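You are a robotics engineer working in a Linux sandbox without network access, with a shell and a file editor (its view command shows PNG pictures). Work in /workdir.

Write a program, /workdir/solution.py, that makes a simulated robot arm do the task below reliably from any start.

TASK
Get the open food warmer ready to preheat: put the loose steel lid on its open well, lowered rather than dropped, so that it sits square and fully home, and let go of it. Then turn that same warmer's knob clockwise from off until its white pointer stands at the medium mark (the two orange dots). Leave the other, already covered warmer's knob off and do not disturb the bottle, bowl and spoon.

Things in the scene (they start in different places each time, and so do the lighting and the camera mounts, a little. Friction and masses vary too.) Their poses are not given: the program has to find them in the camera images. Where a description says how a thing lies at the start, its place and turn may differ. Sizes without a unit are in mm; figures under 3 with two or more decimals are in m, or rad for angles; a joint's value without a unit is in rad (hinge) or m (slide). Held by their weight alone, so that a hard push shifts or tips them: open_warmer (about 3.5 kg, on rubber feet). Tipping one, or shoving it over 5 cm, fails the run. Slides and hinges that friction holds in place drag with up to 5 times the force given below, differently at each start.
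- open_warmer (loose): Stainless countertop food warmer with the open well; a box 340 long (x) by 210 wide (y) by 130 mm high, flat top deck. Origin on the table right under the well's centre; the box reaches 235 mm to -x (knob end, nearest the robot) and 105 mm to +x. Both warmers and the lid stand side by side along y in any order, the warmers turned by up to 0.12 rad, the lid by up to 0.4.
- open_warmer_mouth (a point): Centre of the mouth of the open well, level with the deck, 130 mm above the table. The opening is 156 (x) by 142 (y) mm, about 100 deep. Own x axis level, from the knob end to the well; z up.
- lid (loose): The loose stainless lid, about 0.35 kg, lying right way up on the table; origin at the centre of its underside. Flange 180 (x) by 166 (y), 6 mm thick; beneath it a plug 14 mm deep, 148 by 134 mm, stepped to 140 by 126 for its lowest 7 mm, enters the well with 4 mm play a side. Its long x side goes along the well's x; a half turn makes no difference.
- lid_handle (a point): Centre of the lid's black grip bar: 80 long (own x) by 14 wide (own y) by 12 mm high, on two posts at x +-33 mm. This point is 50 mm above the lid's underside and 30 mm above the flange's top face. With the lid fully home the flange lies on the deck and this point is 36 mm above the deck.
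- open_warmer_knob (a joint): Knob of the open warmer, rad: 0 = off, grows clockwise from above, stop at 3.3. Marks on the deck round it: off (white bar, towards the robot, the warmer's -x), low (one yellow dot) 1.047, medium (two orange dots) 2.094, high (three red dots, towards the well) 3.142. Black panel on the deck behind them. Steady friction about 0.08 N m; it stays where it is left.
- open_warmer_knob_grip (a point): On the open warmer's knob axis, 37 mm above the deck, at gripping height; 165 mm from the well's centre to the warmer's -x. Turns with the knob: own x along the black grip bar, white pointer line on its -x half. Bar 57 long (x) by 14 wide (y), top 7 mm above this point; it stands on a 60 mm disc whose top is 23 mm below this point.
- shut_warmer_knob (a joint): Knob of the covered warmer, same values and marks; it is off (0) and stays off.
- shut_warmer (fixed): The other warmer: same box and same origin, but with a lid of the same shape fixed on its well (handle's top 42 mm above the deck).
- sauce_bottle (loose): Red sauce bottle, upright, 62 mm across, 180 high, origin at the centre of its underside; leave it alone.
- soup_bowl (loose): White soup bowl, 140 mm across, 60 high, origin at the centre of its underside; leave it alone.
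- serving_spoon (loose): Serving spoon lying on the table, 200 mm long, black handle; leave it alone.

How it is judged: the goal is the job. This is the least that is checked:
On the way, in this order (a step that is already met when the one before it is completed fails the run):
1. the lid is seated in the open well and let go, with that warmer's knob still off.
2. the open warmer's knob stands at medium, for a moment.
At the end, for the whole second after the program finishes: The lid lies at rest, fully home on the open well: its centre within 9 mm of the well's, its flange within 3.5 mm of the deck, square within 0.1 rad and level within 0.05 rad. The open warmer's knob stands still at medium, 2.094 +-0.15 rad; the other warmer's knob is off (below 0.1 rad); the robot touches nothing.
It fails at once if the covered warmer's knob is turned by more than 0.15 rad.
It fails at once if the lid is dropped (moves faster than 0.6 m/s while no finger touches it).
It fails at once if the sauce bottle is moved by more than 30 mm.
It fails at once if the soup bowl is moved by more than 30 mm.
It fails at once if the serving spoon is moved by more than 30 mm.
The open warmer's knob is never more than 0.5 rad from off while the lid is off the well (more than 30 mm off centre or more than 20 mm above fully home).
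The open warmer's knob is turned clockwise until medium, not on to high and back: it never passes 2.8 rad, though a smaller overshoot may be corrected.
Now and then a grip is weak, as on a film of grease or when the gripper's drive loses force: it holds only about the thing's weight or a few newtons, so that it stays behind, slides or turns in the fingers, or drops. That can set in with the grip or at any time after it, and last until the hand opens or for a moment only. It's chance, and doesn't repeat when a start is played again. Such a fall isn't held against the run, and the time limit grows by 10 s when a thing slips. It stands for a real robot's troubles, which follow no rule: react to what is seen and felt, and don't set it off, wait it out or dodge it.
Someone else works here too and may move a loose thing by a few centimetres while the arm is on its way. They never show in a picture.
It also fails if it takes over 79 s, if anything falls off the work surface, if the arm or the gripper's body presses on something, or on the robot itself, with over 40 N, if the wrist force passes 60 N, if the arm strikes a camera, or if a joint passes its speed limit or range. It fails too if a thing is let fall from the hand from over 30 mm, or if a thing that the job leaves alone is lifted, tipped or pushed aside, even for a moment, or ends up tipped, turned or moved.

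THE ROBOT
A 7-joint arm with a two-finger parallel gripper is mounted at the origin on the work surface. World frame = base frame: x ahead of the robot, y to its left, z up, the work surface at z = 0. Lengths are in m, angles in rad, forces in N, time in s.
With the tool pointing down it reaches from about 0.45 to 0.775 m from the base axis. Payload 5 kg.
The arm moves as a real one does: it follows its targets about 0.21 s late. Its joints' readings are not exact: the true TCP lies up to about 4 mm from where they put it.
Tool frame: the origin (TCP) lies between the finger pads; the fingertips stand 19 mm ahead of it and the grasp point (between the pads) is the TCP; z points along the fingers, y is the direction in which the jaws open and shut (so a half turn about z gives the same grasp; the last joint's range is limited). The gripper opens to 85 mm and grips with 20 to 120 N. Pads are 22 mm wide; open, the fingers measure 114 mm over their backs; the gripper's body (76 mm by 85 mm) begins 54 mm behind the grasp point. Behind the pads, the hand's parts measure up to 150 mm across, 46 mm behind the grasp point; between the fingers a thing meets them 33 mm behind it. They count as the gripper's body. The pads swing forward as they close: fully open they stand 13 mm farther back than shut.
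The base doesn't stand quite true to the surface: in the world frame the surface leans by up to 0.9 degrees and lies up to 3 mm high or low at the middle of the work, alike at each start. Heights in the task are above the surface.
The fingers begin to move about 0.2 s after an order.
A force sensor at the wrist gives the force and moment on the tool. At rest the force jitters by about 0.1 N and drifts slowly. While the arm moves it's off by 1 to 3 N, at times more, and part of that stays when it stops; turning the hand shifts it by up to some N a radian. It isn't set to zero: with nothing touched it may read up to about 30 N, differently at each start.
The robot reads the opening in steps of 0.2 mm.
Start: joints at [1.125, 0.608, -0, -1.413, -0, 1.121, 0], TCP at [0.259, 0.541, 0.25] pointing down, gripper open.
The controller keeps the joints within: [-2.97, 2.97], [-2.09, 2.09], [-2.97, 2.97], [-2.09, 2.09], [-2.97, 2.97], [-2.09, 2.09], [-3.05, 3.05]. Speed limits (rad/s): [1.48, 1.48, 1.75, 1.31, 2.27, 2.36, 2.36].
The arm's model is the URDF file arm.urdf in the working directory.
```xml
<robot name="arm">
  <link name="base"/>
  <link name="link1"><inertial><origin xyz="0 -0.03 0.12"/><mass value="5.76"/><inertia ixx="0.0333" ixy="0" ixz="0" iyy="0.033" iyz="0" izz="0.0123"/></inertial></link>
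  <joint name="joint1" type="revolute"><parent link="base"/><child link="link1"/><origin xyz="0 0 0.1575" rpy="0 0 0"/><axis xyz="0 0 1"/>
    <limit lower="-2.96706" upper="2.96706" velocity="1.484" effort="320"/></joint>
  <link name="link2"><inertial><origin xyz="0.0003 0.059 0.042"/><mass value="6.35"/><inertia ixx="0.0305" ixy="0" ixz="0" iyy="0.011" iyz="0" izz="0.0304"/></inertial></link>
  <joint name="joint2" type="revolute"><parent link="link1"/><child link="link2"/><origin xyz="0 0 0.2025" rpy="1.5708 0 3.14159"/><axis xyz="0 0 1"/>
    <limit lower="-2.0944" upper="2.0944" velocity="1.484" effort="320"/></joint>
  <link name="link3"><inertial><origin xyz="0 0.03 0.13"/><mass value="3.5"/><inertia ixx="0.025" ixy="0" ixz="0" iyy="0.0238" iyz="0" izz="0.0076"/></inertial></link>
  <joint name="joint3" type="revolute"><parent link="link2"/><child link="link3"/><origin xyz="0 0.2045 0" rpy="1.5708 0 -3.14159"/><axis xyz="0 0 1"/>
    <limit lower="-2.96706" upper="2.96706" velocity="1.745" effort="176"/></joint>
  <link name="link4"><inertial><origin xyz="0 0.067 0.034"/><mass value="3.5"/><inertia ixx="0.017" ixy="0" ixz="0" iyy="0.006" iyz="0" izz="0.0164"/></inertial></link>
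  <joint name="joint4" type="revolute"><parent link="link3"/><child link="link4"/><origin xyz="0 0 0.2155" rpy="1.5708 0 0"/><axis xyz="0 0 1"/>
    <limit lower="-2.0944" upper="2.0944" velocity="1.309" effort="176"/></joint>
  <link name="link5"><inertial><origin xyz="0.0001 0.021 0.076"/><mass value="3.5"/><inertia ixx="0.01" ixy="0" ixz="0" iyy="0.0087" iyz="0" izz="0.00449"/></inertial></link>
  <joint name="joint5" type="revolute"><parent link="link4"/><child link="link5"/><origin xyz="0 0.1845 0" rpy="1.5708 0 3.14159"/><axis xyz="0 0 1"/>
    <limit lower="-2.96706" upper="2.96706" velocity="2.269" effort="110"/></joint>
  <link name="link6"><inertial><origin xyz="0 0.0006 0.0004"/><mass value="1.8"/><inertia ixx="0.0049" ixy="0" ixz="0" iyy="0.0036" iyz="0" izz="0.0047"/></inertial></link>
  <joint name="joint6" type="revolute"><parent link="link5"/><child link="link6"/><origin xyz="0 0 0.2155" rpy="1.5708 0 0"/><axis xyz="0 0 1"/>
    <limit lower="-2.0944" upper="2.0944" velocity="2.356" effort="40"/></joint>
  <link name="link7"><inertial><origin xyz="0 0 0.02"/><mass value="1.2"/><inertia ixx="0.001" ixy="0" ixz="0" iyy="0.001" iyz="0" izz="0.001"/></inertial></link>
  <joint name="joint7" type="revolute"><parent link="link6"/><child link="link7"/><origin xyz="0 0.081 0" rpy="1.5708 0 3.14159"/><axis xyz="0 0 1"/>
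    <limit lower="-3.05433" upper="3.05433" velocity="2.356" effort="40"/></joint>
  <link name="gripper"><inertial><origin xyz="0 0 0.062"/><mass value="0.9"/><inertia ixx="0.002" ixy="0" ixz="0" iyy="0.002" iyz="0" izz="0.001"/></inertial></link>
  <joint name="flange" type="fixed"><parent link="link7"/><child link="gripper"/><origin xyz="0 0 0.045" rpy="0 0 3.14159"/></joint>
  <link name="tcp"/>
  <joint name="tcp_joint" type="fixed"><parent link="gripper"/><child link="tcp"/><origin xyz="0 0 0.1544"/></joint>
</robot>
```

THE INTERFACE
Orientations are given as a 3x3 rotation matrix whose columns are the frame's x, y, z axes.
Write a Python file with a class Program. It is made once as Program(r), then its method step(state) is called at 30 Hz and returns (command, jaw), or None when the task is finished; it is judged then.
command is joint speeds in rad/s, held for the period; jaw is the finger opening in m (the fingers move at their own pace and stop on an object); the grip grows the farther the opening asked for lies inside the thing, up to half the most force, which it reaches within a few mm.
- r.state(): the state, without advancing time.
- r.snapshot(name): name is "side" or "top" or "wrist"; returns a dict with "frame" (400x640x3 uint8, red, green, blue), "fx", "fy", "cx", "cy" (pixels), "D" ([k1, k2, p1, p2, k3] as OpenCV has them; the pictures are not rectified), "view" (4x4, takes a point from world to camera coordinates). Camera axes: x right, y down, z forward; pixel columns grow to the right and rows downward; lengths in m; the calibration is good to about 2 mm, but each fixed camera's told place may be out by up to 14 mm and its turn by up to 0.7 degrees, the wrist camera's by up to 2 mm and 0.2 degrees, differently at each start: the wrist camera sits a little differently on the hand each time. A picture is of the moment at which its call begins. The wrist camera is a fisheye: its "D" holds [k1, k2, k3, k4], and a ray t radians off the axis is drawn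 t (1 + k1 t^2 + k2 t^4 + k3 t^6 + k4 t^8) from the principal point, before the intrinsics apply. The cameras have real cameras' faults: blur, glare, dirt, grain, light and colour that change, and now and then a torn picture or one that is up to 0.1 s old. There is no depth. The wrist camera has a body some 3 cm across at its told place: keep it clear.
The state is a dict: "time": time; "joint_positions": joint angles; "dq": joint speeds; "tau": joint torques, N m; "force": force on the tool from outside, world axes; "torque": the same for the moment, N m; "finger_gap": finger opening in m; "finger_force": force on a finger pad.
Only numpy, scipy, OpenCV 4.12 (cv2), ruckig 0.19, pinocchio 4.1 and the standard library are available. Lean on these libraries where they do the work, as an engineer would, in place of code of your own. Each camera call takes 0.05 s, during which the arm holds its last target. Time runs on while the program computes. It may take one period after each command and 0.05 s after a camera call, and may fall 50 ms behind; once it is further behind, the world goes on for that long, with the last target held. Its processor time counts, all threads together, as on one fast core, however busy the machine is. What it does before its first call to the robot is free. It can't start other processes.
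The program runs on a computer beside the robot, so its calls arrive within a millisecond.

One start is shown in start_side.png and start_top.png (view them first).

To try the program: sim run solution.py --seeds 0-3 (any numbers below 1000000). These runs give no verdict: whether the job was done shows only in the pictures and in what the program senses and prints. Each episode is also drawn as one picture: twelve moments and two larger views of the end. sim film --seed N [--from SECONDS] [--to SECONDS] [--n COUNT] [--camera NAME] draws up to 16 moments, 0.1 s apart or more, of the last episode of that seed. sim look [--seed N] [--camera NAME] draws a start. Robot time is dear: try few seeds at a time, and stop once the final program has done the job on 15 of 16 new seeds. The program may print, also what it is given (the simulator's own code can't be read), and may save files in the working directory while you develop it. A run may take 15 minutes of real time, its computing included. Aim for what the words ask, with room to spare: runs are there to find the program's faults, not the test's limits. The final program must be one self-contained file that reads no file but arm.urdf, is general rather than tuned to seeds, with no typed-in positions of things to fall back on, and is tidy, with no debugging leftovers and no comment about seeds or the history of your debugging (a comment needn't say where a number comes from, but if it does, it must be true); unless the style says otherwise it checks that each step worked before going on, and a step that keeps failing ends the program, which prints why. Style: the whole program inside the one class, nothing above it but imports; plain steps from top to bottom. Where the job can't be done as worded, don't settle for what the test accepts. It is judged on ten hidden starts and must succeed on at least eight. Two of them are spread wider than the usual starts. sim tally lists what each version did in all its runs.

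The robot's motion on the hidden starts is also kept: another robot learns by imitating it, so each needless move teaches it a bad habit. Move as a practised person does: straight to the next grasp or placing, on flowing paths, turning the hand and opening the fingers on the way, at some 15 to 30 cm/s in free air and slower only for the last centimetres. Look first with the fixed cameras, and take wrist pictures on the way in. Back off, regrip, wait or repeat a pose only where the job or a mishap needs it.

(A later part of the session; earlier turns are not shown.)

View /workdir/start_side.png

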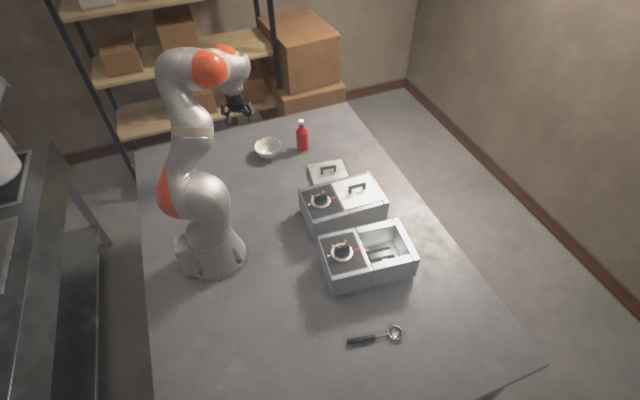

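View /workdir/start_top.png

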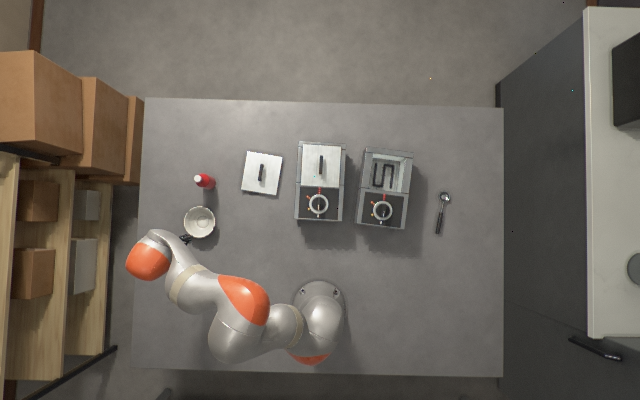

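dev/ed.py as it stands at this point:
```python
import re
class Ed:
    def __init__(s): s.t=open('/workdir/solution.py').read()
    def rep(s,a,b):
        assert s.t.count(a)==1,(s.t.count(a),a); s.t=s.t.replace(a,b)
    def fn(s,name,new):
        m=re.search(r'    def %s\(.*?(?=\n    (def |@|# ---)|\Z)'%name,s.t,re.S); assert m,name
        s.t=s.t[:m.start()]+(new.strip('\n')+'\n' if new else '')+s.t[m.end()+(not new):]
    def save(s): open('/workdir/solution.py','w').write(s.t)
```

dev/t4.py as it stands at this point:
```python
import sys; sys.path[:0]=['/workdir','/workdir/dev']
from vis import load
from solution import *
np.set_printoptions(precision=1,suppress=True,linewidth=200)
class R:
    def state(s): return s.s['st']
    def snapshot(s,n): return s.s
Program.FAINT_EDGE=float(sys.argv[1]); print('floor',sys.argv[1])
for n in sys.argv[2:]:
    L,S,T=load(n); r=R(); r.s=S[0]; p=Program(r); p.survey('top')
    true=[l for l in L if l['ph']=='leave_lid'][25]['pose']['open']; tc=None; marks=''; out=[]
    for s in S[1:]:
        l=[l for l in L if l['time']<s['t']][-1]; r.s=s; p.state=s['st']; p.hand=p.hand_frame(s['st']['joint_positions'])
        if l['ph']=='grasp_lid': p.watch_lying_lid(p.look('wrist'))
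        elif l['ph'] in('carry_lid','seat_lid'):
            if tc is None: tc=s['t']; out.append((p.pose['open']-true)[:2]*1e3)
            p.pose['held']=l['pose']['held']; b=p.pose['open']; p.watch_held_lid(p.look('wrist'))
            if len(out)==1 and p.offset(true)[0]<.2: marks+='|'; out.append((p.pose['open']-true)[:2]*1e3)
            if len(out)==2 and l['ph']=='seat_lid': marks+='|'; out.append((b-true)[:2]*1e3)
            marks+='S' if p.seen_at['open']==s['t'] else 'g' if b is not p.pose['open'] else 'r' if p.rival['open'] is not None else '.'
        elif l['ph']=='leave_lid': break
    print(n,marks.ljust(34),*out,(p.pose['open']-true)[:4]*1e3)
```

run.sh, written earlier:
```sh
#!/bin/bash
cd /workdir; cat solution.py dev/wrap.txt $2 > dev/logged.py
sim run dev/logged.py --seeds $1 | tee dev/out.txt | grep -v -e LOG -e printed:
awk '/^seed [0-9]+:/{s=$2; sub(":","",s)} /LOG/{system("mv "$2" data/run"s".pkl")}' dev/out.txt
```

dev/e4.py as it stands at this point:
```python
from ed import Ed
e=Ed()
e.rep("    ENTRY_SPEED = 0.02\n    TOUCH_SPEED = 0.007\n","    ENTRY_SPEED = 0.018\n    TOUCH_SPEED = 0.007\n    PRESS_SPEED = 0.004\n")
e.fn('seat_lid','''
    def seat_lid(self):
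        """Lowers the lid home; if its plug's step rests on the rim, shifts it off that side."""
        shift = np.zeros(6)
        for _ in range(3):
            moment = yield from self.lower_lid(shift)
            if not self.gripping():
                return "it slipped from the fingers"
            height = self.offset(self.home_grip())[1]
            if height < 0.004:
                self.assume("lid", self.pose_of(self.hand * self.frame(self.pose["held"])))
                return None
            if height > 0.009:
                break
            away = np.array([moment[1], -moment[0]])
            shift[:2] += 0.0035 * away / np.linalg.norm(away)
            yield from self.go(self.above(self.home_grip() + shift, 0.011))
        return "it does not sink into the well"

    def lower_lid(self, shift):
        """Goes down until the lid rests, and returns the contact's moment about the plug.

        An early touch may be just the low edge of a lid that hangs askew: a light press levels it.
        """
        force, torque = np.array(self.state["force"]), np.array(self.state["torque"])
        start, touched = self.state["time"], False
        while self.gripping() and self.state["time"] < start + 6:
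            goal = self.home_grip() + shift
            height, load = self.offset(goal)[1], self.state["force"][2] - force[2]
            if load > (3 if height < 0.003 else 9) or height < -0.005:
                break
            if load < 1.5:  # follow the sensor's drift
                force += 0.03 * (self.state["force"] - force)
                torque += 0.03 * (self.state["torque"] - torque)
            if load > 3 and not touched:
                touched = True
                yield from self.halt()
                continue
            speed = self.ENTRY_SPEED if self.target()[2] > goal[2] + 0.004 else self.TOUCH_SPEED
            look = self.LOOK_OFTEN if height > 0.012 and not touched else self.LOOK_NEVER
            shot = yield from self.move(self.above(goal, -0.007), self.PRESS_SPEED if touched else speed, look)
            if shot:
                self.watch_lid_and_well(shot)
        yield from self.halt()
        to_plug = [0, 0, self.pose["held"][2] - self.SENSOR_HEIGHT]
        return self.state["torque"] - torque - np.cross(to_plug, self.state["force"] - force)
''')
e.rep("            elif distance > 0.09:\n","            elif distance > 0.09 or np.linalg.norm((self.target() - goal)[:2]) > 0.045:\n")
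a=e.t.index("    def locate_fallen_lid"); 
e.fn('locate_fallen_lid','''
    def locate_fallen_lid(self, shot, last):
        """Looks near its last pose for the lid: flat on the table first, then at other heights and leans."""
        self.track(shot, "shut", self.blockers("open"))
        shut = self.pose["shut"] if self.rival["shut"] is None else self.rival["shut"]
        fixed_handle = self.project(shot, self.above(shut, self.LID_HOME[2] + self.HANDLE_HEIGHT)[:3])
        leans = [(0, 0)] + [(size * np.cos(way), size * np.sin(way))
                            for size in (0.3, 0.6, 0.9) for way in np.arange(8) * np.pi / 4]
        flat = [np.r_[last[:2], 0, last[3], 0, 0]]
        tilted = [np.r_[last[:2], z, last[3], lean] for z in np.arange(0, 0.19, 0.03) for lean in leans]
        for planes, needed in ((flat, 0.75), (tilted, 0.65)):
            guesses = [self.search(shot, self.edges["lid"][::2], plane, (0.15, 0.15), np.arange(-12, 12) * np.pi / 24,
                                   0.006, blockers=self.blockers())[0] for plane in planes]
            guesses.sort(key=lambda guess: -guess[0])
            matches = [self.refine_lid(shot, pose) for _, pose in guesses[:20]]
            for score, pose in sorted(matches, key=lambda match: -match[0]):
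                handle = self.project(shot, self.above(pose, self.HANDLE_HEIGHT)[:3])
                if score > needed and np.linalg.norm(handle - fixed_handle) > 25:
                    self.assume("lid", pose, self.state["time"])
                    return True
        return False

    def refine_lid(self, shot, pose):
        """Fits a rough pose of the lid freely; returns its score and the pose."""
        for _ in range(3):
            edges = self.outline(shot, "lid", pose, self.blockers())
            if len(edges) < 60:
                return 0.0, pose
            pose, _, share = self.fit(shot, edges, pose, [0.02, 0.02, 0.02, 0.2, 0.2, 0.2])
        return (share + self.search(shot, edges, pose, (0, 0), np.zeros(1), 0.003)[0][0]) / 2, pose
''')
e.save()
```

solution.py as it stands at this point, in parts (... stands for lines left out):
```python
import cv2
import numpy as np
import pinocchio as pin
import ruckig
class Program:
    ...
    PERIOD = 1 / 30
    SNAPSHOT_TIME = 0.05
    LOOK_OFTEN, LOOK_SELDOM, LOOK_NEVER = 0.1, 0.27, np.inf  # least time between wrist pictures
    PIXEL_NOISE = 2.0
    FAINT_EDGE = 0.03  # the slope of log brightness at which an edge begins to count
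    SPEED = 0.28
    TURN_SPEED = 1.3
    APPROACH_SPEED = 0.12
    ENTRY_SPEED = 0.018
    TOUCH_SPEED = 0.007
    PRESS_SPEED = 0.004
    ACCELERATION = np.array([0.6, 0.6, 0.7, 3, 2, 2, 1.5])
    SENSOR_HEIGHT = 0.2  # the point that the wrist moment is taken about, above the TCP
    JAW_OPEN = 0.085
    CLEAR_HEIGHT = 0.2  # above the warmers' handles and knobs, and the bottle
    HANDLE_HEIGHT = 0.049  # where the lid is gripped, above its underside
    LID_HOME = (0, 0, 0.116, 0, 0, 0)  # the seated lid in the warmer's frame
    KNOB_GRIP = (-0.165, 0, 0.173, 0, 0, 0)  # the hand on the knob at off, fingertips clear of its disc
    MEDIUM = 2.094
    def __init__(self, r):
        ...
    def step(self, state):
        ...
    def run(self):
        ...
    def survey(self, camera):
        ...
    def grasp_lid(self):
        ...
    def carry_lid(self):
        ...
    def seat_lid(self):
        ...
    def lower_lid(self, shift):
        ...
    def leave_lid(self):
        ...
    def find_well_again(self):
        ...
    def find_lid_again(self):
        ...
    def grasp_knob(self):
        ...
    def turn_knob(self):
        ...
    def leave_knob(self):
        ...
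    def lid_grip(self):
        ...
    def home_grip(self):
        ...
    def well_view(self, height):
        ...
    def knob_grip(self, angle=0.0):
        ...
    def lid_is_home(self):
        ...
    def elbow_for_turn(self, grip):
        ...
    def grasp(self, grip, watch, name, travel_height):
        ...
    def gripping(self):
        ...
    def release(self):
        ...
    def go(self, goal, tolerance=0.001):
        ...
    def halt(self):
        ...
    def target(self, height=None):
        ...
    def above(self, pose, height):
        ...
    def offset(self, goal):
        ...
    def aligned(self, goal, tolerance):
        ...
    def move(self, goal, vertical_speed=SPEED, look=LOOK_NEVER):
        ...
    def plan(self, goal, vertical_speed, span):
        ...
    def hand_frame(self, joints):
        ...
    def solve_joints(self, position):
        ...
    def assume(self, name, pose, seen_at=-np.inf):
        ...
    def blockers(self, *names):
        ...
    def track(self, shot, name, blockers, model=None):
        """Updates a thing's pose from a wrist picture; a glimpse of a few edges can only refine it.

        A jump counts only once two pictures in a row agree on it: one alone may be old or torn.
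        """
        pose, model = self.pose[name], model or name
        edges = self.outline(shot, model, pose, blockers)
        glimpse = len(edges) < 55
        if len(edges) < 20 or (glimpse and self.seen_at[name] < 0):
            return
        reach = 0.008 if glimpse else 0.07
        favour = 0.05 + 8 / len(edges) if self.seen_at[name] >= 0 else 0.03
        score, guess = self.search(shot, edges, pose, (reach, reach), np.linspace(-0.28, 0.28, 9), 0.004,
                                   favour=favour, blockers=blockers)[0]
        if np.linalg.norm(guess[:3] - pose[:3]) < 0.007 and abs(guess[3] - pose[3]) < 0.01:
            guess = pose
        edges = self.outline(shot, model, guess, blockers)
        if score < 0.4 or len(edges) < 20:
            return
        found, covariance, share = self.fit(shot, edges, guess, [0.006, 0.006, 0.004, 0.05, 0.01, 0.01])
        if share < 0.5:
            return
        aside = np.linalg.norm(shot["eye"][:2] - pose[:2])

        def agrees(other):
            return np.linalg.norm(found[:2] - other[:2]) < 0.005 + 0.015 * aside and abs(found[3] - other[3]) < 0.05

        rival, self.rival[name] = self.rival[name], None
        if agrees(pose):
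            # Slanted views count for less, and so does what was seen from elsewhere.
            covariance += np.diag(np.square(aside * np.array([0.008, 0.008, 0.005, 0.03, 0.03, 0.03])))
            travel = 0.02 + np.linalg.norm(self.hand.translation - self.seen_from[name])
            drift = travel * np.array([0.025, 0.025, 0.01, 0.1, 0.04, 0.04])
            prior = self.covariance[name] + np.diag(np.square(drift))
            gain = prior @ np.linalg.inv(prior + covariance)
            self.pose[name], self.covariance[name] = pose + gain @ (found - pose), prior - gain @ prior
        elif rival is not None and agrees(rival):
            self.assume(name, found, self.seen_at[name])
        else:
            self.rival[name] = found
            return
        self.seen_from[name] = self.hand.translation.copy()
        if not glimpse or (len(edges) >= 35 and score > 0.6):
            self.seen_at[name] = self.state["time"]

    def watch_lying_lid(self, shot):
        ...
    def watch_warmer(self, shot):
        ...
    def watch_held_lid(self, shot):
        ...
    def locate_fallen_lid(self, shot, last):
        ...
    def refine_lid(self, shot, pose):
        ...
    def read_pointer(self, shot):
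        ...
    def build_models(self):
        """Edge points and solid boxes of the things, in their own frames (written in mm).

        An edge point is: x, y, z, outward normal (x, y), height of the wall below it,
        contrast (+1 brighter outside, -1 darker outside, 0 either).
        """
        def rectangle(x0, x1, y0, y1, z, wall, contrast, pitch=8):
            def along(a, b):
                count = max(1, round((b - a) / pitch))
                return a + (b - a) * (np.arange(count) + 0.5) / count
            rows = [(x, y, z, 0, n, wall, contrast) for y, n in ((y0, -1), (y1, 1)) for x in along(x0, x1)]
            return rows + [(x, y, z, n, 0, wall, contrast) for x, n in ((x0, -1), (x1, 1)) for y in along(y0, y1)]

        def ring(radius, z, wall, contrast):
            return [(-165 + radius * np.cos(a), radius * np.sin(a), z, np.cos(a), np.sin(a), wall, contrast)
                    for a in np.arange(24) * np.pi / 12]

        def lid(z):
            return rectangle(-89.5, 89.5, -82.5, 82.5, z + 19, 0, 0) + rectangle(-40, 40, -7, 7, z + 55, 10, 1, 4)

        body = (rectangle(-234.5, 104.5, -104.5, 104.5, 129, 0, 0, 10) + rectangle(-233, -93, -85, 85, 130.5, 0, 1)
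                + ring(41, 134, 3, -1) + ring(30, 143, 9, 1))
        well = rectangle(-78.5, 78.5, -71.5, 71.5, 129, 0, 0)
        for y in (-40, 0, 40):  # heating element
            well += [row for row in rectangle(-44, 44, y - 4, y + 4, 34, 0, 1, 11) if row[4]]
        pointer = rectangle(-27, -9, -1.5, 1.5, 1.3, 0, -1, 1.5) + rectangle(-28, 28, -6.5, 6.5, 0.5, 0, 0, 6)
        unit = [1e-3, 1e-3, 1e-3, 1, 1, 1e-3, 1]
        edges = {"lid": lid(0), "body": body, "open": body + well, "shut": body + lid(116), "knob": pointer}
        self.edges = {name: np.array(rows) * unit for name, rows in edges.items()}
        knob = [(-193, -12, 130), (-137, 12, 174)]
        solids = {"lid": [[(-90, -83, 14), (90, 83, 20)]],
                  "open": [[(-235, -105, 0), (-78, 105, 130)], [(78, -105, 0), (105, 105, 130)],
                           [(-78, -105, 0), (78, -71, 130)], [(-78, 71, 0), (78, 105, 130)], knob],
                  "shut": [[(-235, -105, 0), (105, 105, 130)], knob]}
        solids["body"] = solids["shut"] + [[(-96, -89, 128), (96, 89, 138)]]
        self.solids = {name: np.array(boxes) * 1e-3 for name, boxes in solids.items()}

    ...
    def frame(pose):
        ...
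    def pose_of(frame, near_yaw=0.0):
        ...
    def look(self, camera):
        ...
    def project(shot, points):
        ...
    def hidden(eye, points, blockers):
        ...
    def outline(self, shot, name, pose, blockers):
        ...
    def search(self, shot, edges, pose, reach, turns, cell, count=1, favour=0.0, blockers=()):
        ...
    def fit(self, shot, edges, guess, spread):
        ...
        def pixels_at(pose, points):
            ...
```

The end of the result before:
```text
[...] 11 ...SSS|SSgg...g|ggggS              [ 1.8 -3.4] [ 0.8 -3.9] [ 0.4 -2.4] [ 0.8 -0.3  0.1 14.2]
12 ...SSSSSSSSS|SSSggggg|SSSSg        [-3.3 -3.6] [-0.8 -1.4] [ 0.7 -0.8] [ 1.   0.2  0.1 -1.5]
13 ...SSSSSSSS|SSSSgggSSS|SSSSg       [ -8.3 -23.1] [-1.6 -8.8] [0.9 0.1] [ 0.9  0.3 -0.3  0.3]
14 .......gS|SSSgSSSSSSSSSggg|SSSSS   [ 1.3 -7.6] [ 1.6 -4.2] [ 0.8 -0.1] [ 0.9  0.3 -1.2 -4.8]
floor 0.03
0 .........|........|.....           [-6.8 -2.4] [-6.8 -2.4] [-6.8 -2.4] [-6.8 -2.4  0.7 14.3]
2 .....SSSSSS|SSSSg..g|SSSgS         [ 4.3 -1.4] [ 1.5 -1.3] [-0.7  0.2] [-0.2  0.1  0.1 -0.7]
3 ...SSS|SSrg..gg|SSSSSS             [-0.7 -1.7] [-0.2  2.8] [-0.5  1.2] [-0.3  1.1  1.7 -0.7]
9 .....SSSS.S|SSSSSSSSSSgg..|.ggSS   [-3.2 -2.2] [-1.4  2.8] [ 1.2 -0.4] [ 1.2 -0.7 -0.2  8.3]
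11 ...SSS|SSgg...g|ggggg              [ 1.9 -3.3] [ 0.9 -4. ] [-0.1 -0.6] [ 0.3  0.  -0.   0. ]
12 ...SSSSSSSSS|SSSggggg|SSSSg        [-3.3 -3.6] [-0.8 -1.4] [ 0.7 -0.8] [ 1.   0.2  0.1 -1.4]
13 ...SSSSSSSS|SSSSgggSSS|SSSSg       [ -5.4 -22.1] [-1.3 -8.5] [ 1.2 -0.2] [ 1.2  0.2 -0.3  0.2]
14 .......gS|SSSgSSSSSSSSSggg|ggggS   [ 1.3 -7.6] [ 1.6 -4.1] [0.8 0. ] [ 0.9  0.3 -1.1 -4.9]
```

```bash
cd /workdir; cat > dev/e6.py <<'E'
from ed import Ed
e=Ed()
e.rep('''        aside = np.linalg.norm(shot["eye"][:2] - pose[:2])
''','')
e.rep('''        reach = 0.008 if''','''        aside = np.linalg.norm(shot["eye"][:2] - pose[:2])
        if aside > 1.9 * (shot["eye"][2] - pose[2] - np.median(edges[:, 2])):  # too flat a view
            return
        reach = 0.008 if''')
e.save()
E
python3 dev/e6.py; OPENBLAS_NUM_THREADS=1 python3 dev/t4.py 0.03 2 3 9 11 12 13 14
cat > dev/err.txt <<'E'
    bias=np.array([.02,.015,0,0,0,0])
    def home_grip(s): return super().home_grip()+s.bias
    def find_well_again(s):
        s.bias=s.bias*0; return (yield from super().find_well_again())
    def elbow_for_turn(s,g): return -0.9
E
dev/run.sh 0,15 dev/err.txt; sed -n 1,330p solution.py
```

```text
floor 0.03
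2 .......SSSS|SSSSg..g|SSSSS         [ 4.6 -1.3] [ 1.5 -1.3] [-1.4  0.5] [ -0.9   0.7   0.1 -10.6]
3 ...SSS|SSgg..gg|SSSSSS             [-0.4 -3. ] [-0.6 -0.2] [-0.6 -0.7] [-0.4  1.2  1.5  0.1]
9 ......SSS.S|SSSSSSSSSSgg..|.gggS   [-3.2 -2.2] [-1.3  3.1] [ 1.2 -0.4] [ 1.1 -0.6 -0.3  5.1]
11 ...SSS|SSgg...g|ggggg              [ 1.9 -3.3] [ 0.9 -4. ] [-0.1 -0.6] [ 0.3  0.  -0.   0. ]
12 .......SSSSS|SSSggggg|SSSSg        [-3.  -1.8] [-0.7 -1.1] [ 0.7 -0.7] [ 1.   0.2  0.2 -1.1]
13 ......SSSSS|SSSSgggSSS|SSSSg       [ 1.9 -5.1] [-1.2 -0.2] [ 0.3 -0.1] [ 0.3 -0.1 -0.  -1. ]
14 ........r|SSggSSSSSSSSSggg|SgSgS   [ -0.7 -13.4] [ 1.4 -1.1] [ 0.5 -0.1] [ 0.7  0.  -0.1 -4.4]
seed 0: ran (21.05 s, 0.12 s of it while the program computed)
  peaks (forces smoothed over 0.04 s; joint_speed as a share of its limit): {'wrist_N': 28.11, 'joint_speed': 0.55}
    0.0 grasp_lid; 4.0 carry_lid; 7.7 seat_lid; halt h=14.4 held [  0.7   1.3 -49.3  -4.4   0.    0. ]; Lid: it does not sink into the well.
    8.3 find_well_again; 10.0 carry_lid; 11.9 seat_lid; halt h=1.9 held [  0.7   0.9 -50.   -0.9   0.    0. ]; 13.4 leave_lid; home err [-1.3  0.7  2.3 -9.1  0.9  0.9]; 14.9 grasp_knob; 16.3 turn_knob; 18.6 leave_knob; Done: the lid is home and the knob stands at 2.11 rad.
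    19.8 ; 
seed 15: ran (21.07 s, 0.16 s of it while the program computed)
  peaks (forces smoothed over 0.04 s; joint_speed as a share of its limit): {'wrist_N': 45.66, 'joint_speed': 0.58}
    0.0 grasp_lid; 4.4 carry_lid; 7.4 seat_lid; halt h=12.3 held [  0.7   3.1 -50.4   3.    0.   -0. ]; Lid: it does not sink into the well.
    8.2 find_well_again; 9.8 carry_lid; 11.8 seat_lid; halt h=1.3 held [  0.3   3.  -50.8  -0.7   0.   -0. ]; 13.4 leave_lid; home err [-2.6 -0.9 -0.3  0.2 -2.4  0.7]; 14.9 grasp_knob; 16.3 turn_knob; 18.6 leave_knob; Done: the lid is home and the knob stands at 2.04 rad.
    19.8 ; 
seed 0 drawn, picture: /workdir/pics/film_32_0.png
seed 15 drawn, picture: /workdir/pics/film_32_15.png
2 run
import cv2
import numpy as np
import pinocchio as pin
import ruckig


class Program:
    """Puts the loose lid on the open food warmer, then turns that warmer's knob to medium.

    Things are found by matching edge models to pictures: roughly with the fixed cameras, then
    finely with the wrist camera while the arm moves. A pose is (x, y, z, yaw, lean about x,
    lean about y). The hand's frame is the TCP's, turned over so that its z points up.
    The steps are generators that yield one command a period.
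    """

    PERIOD = 1 / 30
    SNAPSHOT_TIME = 0.05
    LOOK_OFTEN, LOOK_SELDOM, LOOK_NEVER = 0.1, 0.27, np.inf  # least time between wrist pictures
    PIXEL_NOISE = 2.0
    FAINT_EDGE = 0.03  # the slope of log brightness at which an edge begins to count
    SPEED = 0.28
    TURN_SPEED = 1.3
    APPROACH_SPEED = 0.12
    ENTRY_SPEED = 0.018
    TOUCH_SPEED = 0.007
    PRESS_SPEED = 0.004
    ACCELERATION = np.array([0.6, 0.6, 0.7, 3, 2, 2, 1.5])
    SENSOR_HEIGHT = 0.2  # the point that the wrist moment is taken about, above the TCP
    JAW_OPEN = 0.085
    CLEAR_HEIGHT = 0.2  # above the warmers' handles and knobs, and the bottle
    HANDLE_HEIGHT = 0.049  # where the lid is gripped, above its underside
    LID_HOME = (0, 0, 0.116, 0, 0, 0)  # the seated lid in the warmer's frame
    KNOB_GRIP = (-0.165, 0, 0.173, 0, 0, 0)  # the hand on the knob at off, fingertips clear of its disc
    MEDIUM = 2.094

    def __init__(self, r):
        cv2.setNumThreads(1)
        self.r = r
        self.build_models()
        self.arm = pin.buildModelFromUrdf("arm.urdf")
        self.arm_data = self.arm.createData()
        self.tcp = self.arm.getFrameId("tcp")
        self.state = r.state()
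        self.joints = np.array(self.state["joint_positions"])
        self.hand = self.hand_frame(self.joints)

        # The path has seven axes: the hand's pose and the elbow's swing. Travel, height and turn
        # are planned apart, which rounds the corners between lifting, travelling and lowering.
        self.path = np.zeros((3, 7))  # position, speed, acceleration
        self.path[0] = np.r_[self.pose_of(self.hand), self.joints[2]]
        self.elbow = 0.0
        self.time_owed = 0.0
        self.jaw = self.JAW_OPEN

        self.pose, self.covariance, self.rival, self.seen_at, self.seen_from = {}, {}, {}, {}, {}
        self.looked_at = self.state["time"]
        self.knob_angle = 0.0
        self.free_force = np.array(self.state["force"])
        self.script = self.run()

    def step(self, state):
        self.state = state
        self.hand = self.hand_frame(np.array(state["joint_positions"]))
        return next(self.script, None)

    # ------------------------------------------------------------------ the job

    def run(self):
        if not any(self.survey(camera) for camera in ("top", "top", "side", "top", "side")):
            print("Stopped: the fixed cameras do not show two warmers and a loose lid.")
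            return

        for _ in range(5):
            trouble = None
            if not self.gripping() and not self.lid_is_home():
                trouble = yield from self.grasp_lid()
            if self.gripping():
                trouble = (yield from self.carry_lid()) or (yield from self.seat_lid())
            trouble = trouble or (yield from self.leave_lid())
            if not trouble:
                break
            print(f"Lid: {trouble}.")
            if self.gripping():
                yield from self.find_well_again()
            elif not (yield from self.find_lid_again()):
                print("Stopped: the lid is not to be seen lying handle up.")
                return
        else:
            print("Stopped: the lid could not be seated.")
            return

        for _ in range(4):
            trouble = (yield from self.grasp_knob()) or (yield from self.turn_knob())
            if (yield from self.leave_knob()):
                print(f"Done: the lid is home and the knob stands at {self.knob_angle:.2f} rad.")
                return
            print(f"Knob: {trouble or 'the pointer is not seen at medium'}.")
        print("Stopped: the knob could not be set to medium.")

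    def survey(self, camera):
        """Finds both warmers and the lid with a fixed camera."""
        shot = self.look(camera)
        workspace, reach = np.array([0.6, 0, 0, 0, 0, 0]), (0.25, 0.62)
        warmers = self.search(shot, self.edges["body"], workspace, reach, np.linspace(-0.8, 0.8, 17), 0.007, 2)
        matches = [{name: self.search(shot, self.outline(shot, name, pose, []), pose, (0.01, 0.01),
                                      np.linspace(-0.04, 0.04, 3), 0.005)[0] for name in ("open", "shut")}
                   for _, pose in warmers]
        matches.sort(key=lambda match: match["shut"][0] - match["open"][0])
        found = {"open": matches[0]["open"], "shut": matches[1]["shut"]}

        lids = self.search(shot, self.edges["lid"], workspace, reach, np.arange(24) * np.pi / 24, 0.007, 8)
        covers = [(self.frame(pose), self.solids["shut"], 0.01) for _, pose in warmers]
        handles = np.array([self.above(pose, self.HANDLE_HEIGHT)[:3] for _, pose in lids])
        lids = [lid for lid, covered in zip(lids, self.hidden(shot["eye"], handles, covers)) if not covered]
        if not lids or min(score for score, _ in [lids[0], *found.values()]) < 0.42:
            return False
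        for name, (_, pose) in dict(found, lid=lids[0]).items():
            spread = [0.005, 0.005, 1e-4, 0.06, 1e-4, 1e-4]
            self.assume(name, self.fit(shot, self.outline(shot, name, pose, []), pose, spread)[0])
        return True

    def grasp_lid(self):
        """Goes to the lid's handle, following it in the wrist pictures, and grips it."""
        # Of the two ways round, take the one with less turning, above all while the lid is held.
        handy = 0.75 * self.pose["open"][3] + 0.25 * self.target()[3]
        self.pose["lid"][3] -= np.pi * round((self.pose["lid"][3] - handy) / np.pi)
        trouble = yield from self.grasp(self.lid_grip, self.watch_lying_lid, "lid", self.CLEAR_HEIGHT + 0.05)
        held = self.pose_of(self.hand.actInv(self.frame(self.pose["lid"])))
        self.pose["held"] = held * [1, 0, 1, 0, 0, 1]  # the pads centre and square the bar
        return trouble

    def carry_lid(self):
        """Lifts the lid and brings it to just above the well, watching both."""
        start, lifted = self.state["time"], False
        free_height = max(self.CLEAR_HEIGHT, self.target()[2] + 0.04)
        while self.state["time"] < start + 6.5:
            if not self.gripping():
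                return "it slipped from the fingers"
            goal = self.home_grip()
            distance, height = self.offset(goal)
            well_seen = self.seen_at["open"] > start
            if well_seen and height < 0.032 and self.aligned(goal, 0.003):
                return None
            lifted = lifted or self.target()[2] > free_height
            travel_height = max(self.CLEAR_HEIGHT - self.pose["held"][2], free_height + 0.02)
            if not lifted:
                goal = self.target(height=travel_height)
            elif not well_seen and distance < 0.2:
                goal = self.well_view(travel_height)
            elif distance > 0.09 or np.linalg.norm((self.target() - goal)[:2]) > 0.045:
                goal[2] = travel_height
            else:
                goal = self.above(goal, 0.021)
            shot = yield from self.move(goal, look=self.LOOK_OFTEN if lifted and distance < 0.35 else self.LOOK_SELDOM)
            if shot:
                self.watch_held_lid(shot)
        return "the well was not seen and reached"

    def seat_lid(self):
        """Lowers the lid home; if its plug's step rests on the rim, shifts it off that side."""
        shift = np.zeros(6)
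        for _ in range(3):
            moment = yield from self.lower_lid(shift)
            if not self.gripping():
                return "it slipped from the fingers"
            height = self.offset(self.home_grip())[1]
            if height < 0.0048:
                self.assume("lid", self.pose_of(self.hand * self.frame(self.pose["held"])))
                return None
            if height > 0.0115:
                break
            away = np.array([moment[1], -moment[0]])
            shift[:2] += 0.0035 * away / np.linalg.norm(away)
            yield from self.go(self.above(self.home_grip() + shift, 0.011))
        return "it does not sink into the well"

    def lower_lid(self, shift):
        """Goes down until the lid rests, and returns the contact's moment about the plug.

        An early touch may be just the low edge of a lid that hangs askew: a light press levels it.
        """
        force, torque = np.array(self.state["force"]), np.array(self.state["torque"])
        start, touched = self.state["time"], False
        while self.gripping() and self.state["time"] < start + 6:
            goal = self.home_grip() + shift
            height, load = self.offset(goal)[1], self.state["force"][2] - force[2]
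            if load > (3 if height < 0.003 else 9) or height < -0.005:
                break
            if load < 1.5:  # follow the sensor's drift
                force += 0.03 * (self.state["force"] - force)
                torque += 0.03 * (self.state["torque"] - torque)
            if load > 3 and not touched:
                touched = True
                yield from self.halt()
                continue
            speed = self.ENTRY_SPEED if self.target()[2] > goal[2] + 0.004 else self.TOUCH_SPEED
            look = self.LOOK_OFTEN if height > 0.012 and not touched else self.LOOK_NEVER
            shot = yield from self.move(self.above(goal, -0.007), self.PRESS_SPEED if touched else speed, look)
            if shot:
                self.watch_held_lid(shot)
        yield from self.halt()
        to_plug = [0, 0, self.pose["held"][2] - self.SENSOR_HEIGHT]
        return self.state["torque"] - torque - np.cross(to_plug, self.state["force"] - force)

    def leave_lid(self):
        """Lets go and moves on to above the knob, checking on the way that the lid lies home."""
        yield from self.release()
        start = self.state["time"]
        while self.state["time"] < start + 2.5:
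            goal = self.above(self.knob_grip(), 0.05)
            both_seen = min(self.seen_at["lid"], self.seen_at["open"]) > start
            if self.offset(goal)[0] < 0.08 and both_seen and self.lid_is_home():
                return None
            if self.target()[2] < goal[2] - 0.04:
                goal = self.target(height=goal[2])
            else:
                self.elbow = self.elbow_for_turn(goal)
            shot = yield from self.move(goal, look=self.LOOK_OFTEN)
            if shot:
                self.track(shot, "lid", self.blockers())
                self.watch_warmer(shot)
        return "it is not seen lying fully home"

    def find_well_again(self):
        """Draws the held lid up and back for a fresh look at the well."""
        height = self.CLEAR_HEIGHT - self.pose["held"][2]
        view = self.well_view(height)
        start = self.state["time"]
        while self.gripping() and self.offset(view)[0] > 0.003 and self.state["time"] < start + 5:
            goal = view if self.target()[2] > height - 0.03 else self.target(height=height)
            shot = yield from self.move(goal, look=self.LOOK_OFTEN)
            if shot:
                self.watch_held_lid(shot)

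    def find_lid_again(self):
        """Opens the hand and looks down for the lid, which may lie tilted or on a warmer."""
        self.jaw = self.JAW_OPEN
        last = self.pose["lid"]
        for rise in (0.0, 0.03, 0.06):
            view = np.r_[last[:2], np.clip(last[2] + 0.15, 0.2, 0.28) + rise, last[3], 0, 0]
            if self.hand.translation[2] < self.CLEAR_HEIGHT and self.offset(view)[0] > 0.02:
                yield from self.go(self.target(height=view[2]), 0.04)
            yield from self.go(view, 0.003)
            if self.locate_fallen_lid(self.look("wrist"), last):
                return True
        return False

    def grasp_knob(self):
        """Goes down to the knob's bar, following the warmer in the wrist pictures, and grips it."""
        travel_height = self.knob_grip()[2] + 0.05
        return (yield from self.grasp(lambda: self.knob_grip(self.knob_angle), self.watch_warmer, "open",
                                      travel_height))

    def turn_knob(self):
        """Turns the hand until the bar stands at medium, giving way to any push from the knob."""
        start, goal = self.state["time"], self.target()
        goal[3] = self.knob_grip(self.MEDIUM)[3]
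        while abs(self.pose_of(self.hand, goal[3])[3] - goal[3]) > 0.02:
            push = self.state["force"] - self.free_force
            if not self.gripping():
                yield from self.halt()
                return "the fingers slipped on it"
            if np.linalg.norm(push) > 35 or self.state["time"] > start + 5:
                yield from self.halt()
                return "it resists"
            goal[:3] += self.PERIOD * np.array([4e-4, 4e-4, 4e-5]) * (push - np.clip(push, -3, 3))
            yield from self.move(goal)
        return None

    def leave_knob(self):
        """Lets go and rises, reading the pointer on the way. Returns whether it stands at medium."""
        yield from self.release()
        goal = self.target(height=self.knob_grip()[2] + 0.06)
        self.knob_angle = self.knob_grip()[3] - goal[3]
        start, readings = self.state["time"], []
        while self.state["time"] < start + 3:
            sure = len(readings) > 1 and abs(readings[-1] - readings[-2]) < 0.06
            if sure and self.offset(goal)[1] > -0.003:
                self.knob_angle = np.mean(readings[-2:])
                return abs(self.knob_angle - self.MEDIUM) < 0.09
            look = self.LOOK_OFTEN if self.offset(goal)[1] > -0.04 and not sure else self.LOOK_NEVER
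            shot = yield from self.move(goal, look=look)
            if shot:
                self.watch_warmer(shot)
                readings += self.read_pointer(shot)
        return False

    # ------------------------------------------------------------------ where things are

    def lid_grip(self):
        """The hand's pose on the lying lid's handle."""
        return self.above(self.pose["lid"], self.HANDLE_HEIGHT)

    def home_grip(self):
        """The hand's pose that puts the held lid fully home."""
        home = self.frame(self.pose["open"]) * self.frame(self.LID_HOME)
        return self.pose_of(home * self.frame(self.pose["held"]).inverse())

    def well_view(self, height):
        """A pose short of the well, from which the wrist camera sees past the held lid into it."""
        short = self.frame(self.pose["open"]).act(np.array([-0.11, 0.0, 0.0]))
        return np.r_[short[:2], height, self.home_grip()[3:]]

    def knob_grip(self, angle=0.0):
        """The hand's pose on the knob's bar when the knob stands at an angle."""
        return self.pose_of(self.frame(self.pose["open"]) * self.frame(self.KNOB_GRIP)) - [0, 0, 0, angle, 0, 0]

    def lid_is_home(self):
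        home = self.frame(self.pose["open"]) * self.frame(self.LID_HOME)
        error = self.pose_of(home.actInv(self.frame(self.pose["lid"])))
        return (np.hypot(*error[:2]) < 0.009 and error[2] < 0.0035
                and abs(np.sin(error[3])) < 0.07 and np.hypot(*error[4:]) < 0.03)

    def elbow_for_turn(self, grip):
        """The elbow's swing that leaves the last joint room for the whole turn."""
        last_joint = np.arctan2(grip[1], grip[0]) - grip[3] + self.MEDIUM
        return -1.75 * max(0.0, last_joint - 2.92)

    # ------------------------------------------------------------------ moving

    def grasp(self, grip, watch, name, travel_height):
        """Comes down on grip() while watch() follows the named thing in the pictures, and closes."""
        start, self.free_force = self.state["time"], np.array(self.state["force"])
        while True:
            goal = grip()
            distance, height = self.offset(goal)
            if height < 0.014 and self.aligned(goal, 0.004):
                break
            if self.state["time"] > start + 8:
                return "it was not seen and reached"
```

```bash
cd /workdir; cat > dev/e7.py <<'E'
from ed import Ed
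e=Ed()
e.rep("rectangle(-89.5, 89.5, -82.5, 82.5,","rectangle(-89.8, 89.8, -82.8, 82.8,")
e.rep("rectangle(-234.5, 104.5, -104.5, 104.5,","rectangle(-234.2, 104.2, -104.2, 104.2,")
e.rep("if height < 0.0048:","if height < 0.004:"); e.rep("if height > 0.0115:","if height > 0.0105:")
e.rep('''contrast (+1 brighter outside, -1 darker outside, 0 either).
''','''contrast (+1 brighter outside, -1 darker outside, 0 either). The steel's edges are
        rounded, so they show a little inside the nominal sizes.
''')
e.rep("        body = (rectangle(","        # The deck, the black panel, the steel ring round the knob and the knob's disc.\n        body = (rectangle(")
e.rep("self.leave_knob())","self.leave_knob(turned=not trouble))")
e.rep('''    def leave_knob(self):
        """Lets go and rises, reading the pointer on the way. Returns whether it stands at medium."""''','''    def leave_knob(self, turned):
        """Lets go and rises, reading the pointer on the way. Returns whether it stands at medium."""''')
e.rep('''                readings += self.read_pointer(shot)
        return False''','''                readings += self.read_pointer(shot)
        print("Knob: the pointer cannot be read; going by how far the hand turned the bar.")
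        return turned''')
e.rep('''        self.pose, self.covariance,''','''        # By thing ("lid", "open", "shut"); a rival is a differing pose that awaits a second picture.
        # The pose "held" is the lid's in the hand's frame.
        self.pose, self.covariance,''')
e.save()
E
python3 dev/e7.py; awk 'length>120' solution.py; time sim run solution.py --seeds 100-107
```

```text
seed 100: ran (20.12 s, 0.14 s of it while the program computed)
  peaks (forces smoothed over 0.04 s; joint_speed as a share of its limit): {'wrist_N': 7.35, 'joint_speed': 0.58}
  printed:
    Lid: it slipped from the fingers.
    Done: the lid is home and the knob stands at 2.03 rad.
seed 101: ran (17.9 s, 0.15 s of it while the program computed)
  peaks (forces smoothed over 0.04 s; joint_speed as a share of its limit): {'wrist_N': 9.28, 'joint_speed': 0.66}
  printed:
    Done: the lid is home and the knob stands at 2.03 rad.
seed 102: ran (22.18 s, 0.25 s of it while the program computed)
  peaks (forces smoothed over 0.04 s; joint_speed as a share of its limit): {'wrist_N': 21.08, 'joint_speed': 0.56}; upsets: ['lid was moved 26 mm at 2.4 s']
  printed:
    Lid: it slipped from the fingers.
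    Done: the lid is home and the knob stands at 2.06 rad.
seed 103: ran (65.53 s, 0.21 s of it while the program computed)
  peaks (forces smoothed over 0.04 s; joint_speed as a share of its limit): {'wrist_N': 17.33, 'joint_speed': 0.64}; upsets: ['lid was moved 18 mm at 3.0 s']
  printed:
    Lid: it does not sink into the well.
    Lid: it does not sink into the well.
    Lid: it does not sink into the well.
    Lid: it does not sink into the well.
    Lid: it does not sink into the well.
    Stopped: the lid could not be seated.
seed 104: ran (18.02 s, 0.18 s of it while the program computed)
  peaks (forces smoothed over 0.04 s; joint_speed as a share of its limit): {'wrist_N': 10.46, 'joint_speed': 0.55}
  printed:
    Done: the lid is home and the knob stands at 2.07 rad.
seed 105: ran (18.68 s, 0.13 s of it while the program computed)
  peaks (forces smoothed over 0.04 s; joint_speed as a share of its limit): {'wrist_N': 12.08, 'joint_speed': 0.57}; upsets: ['lid was moved 29 mm at 3.8 s']
  printed:
    Done: the lid is home and the knob stands at 2.12 rad.
seed 106: ran (17.52 s, 0.19 s of it while the program computed)
  peaks (forces smoothed over 0.04 s; joint_speed as a share of its limit): {'wrist_N': 14.22, 'joint_speed': 0.55}
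  printed:
    Done: the lid is home and the knob stands at 2.09 rad.
seed 107: ran (17.17 s, 0.16 s of it while the program computed)
  peaks (forces smoothed over 0.04 s; joint_speed as a share of its limit): {'wrist_N': 11.98, 'joint_speed': 0.55}
  printed:
    Done: the lid is home and the knob stands at 2.12 rad.
seed 100 drawn, picture: /workdir/pics/film_40_100.png
seed 101 drawn, picture: /workdir/pics/film_40_101.png
seed 102 drawn, picture: /workdir/pics/film_40_102.png
seed 103 drawn, picture: /workdir/pics/film_40_103.png
seed 104 drawn, picture: /workdir/pics/film_40_104.png
seed 105 drawn, picture: /workdir/pics/film_40_105.png
seed 106 drawn, picture: /workdir/pics/film_40_106.png
seed 107 drawn, picture: /workdir/pics/film_40_107.png
8 run

real	3m34.146s
user	0m0.058s
sys	0m0.010s
```

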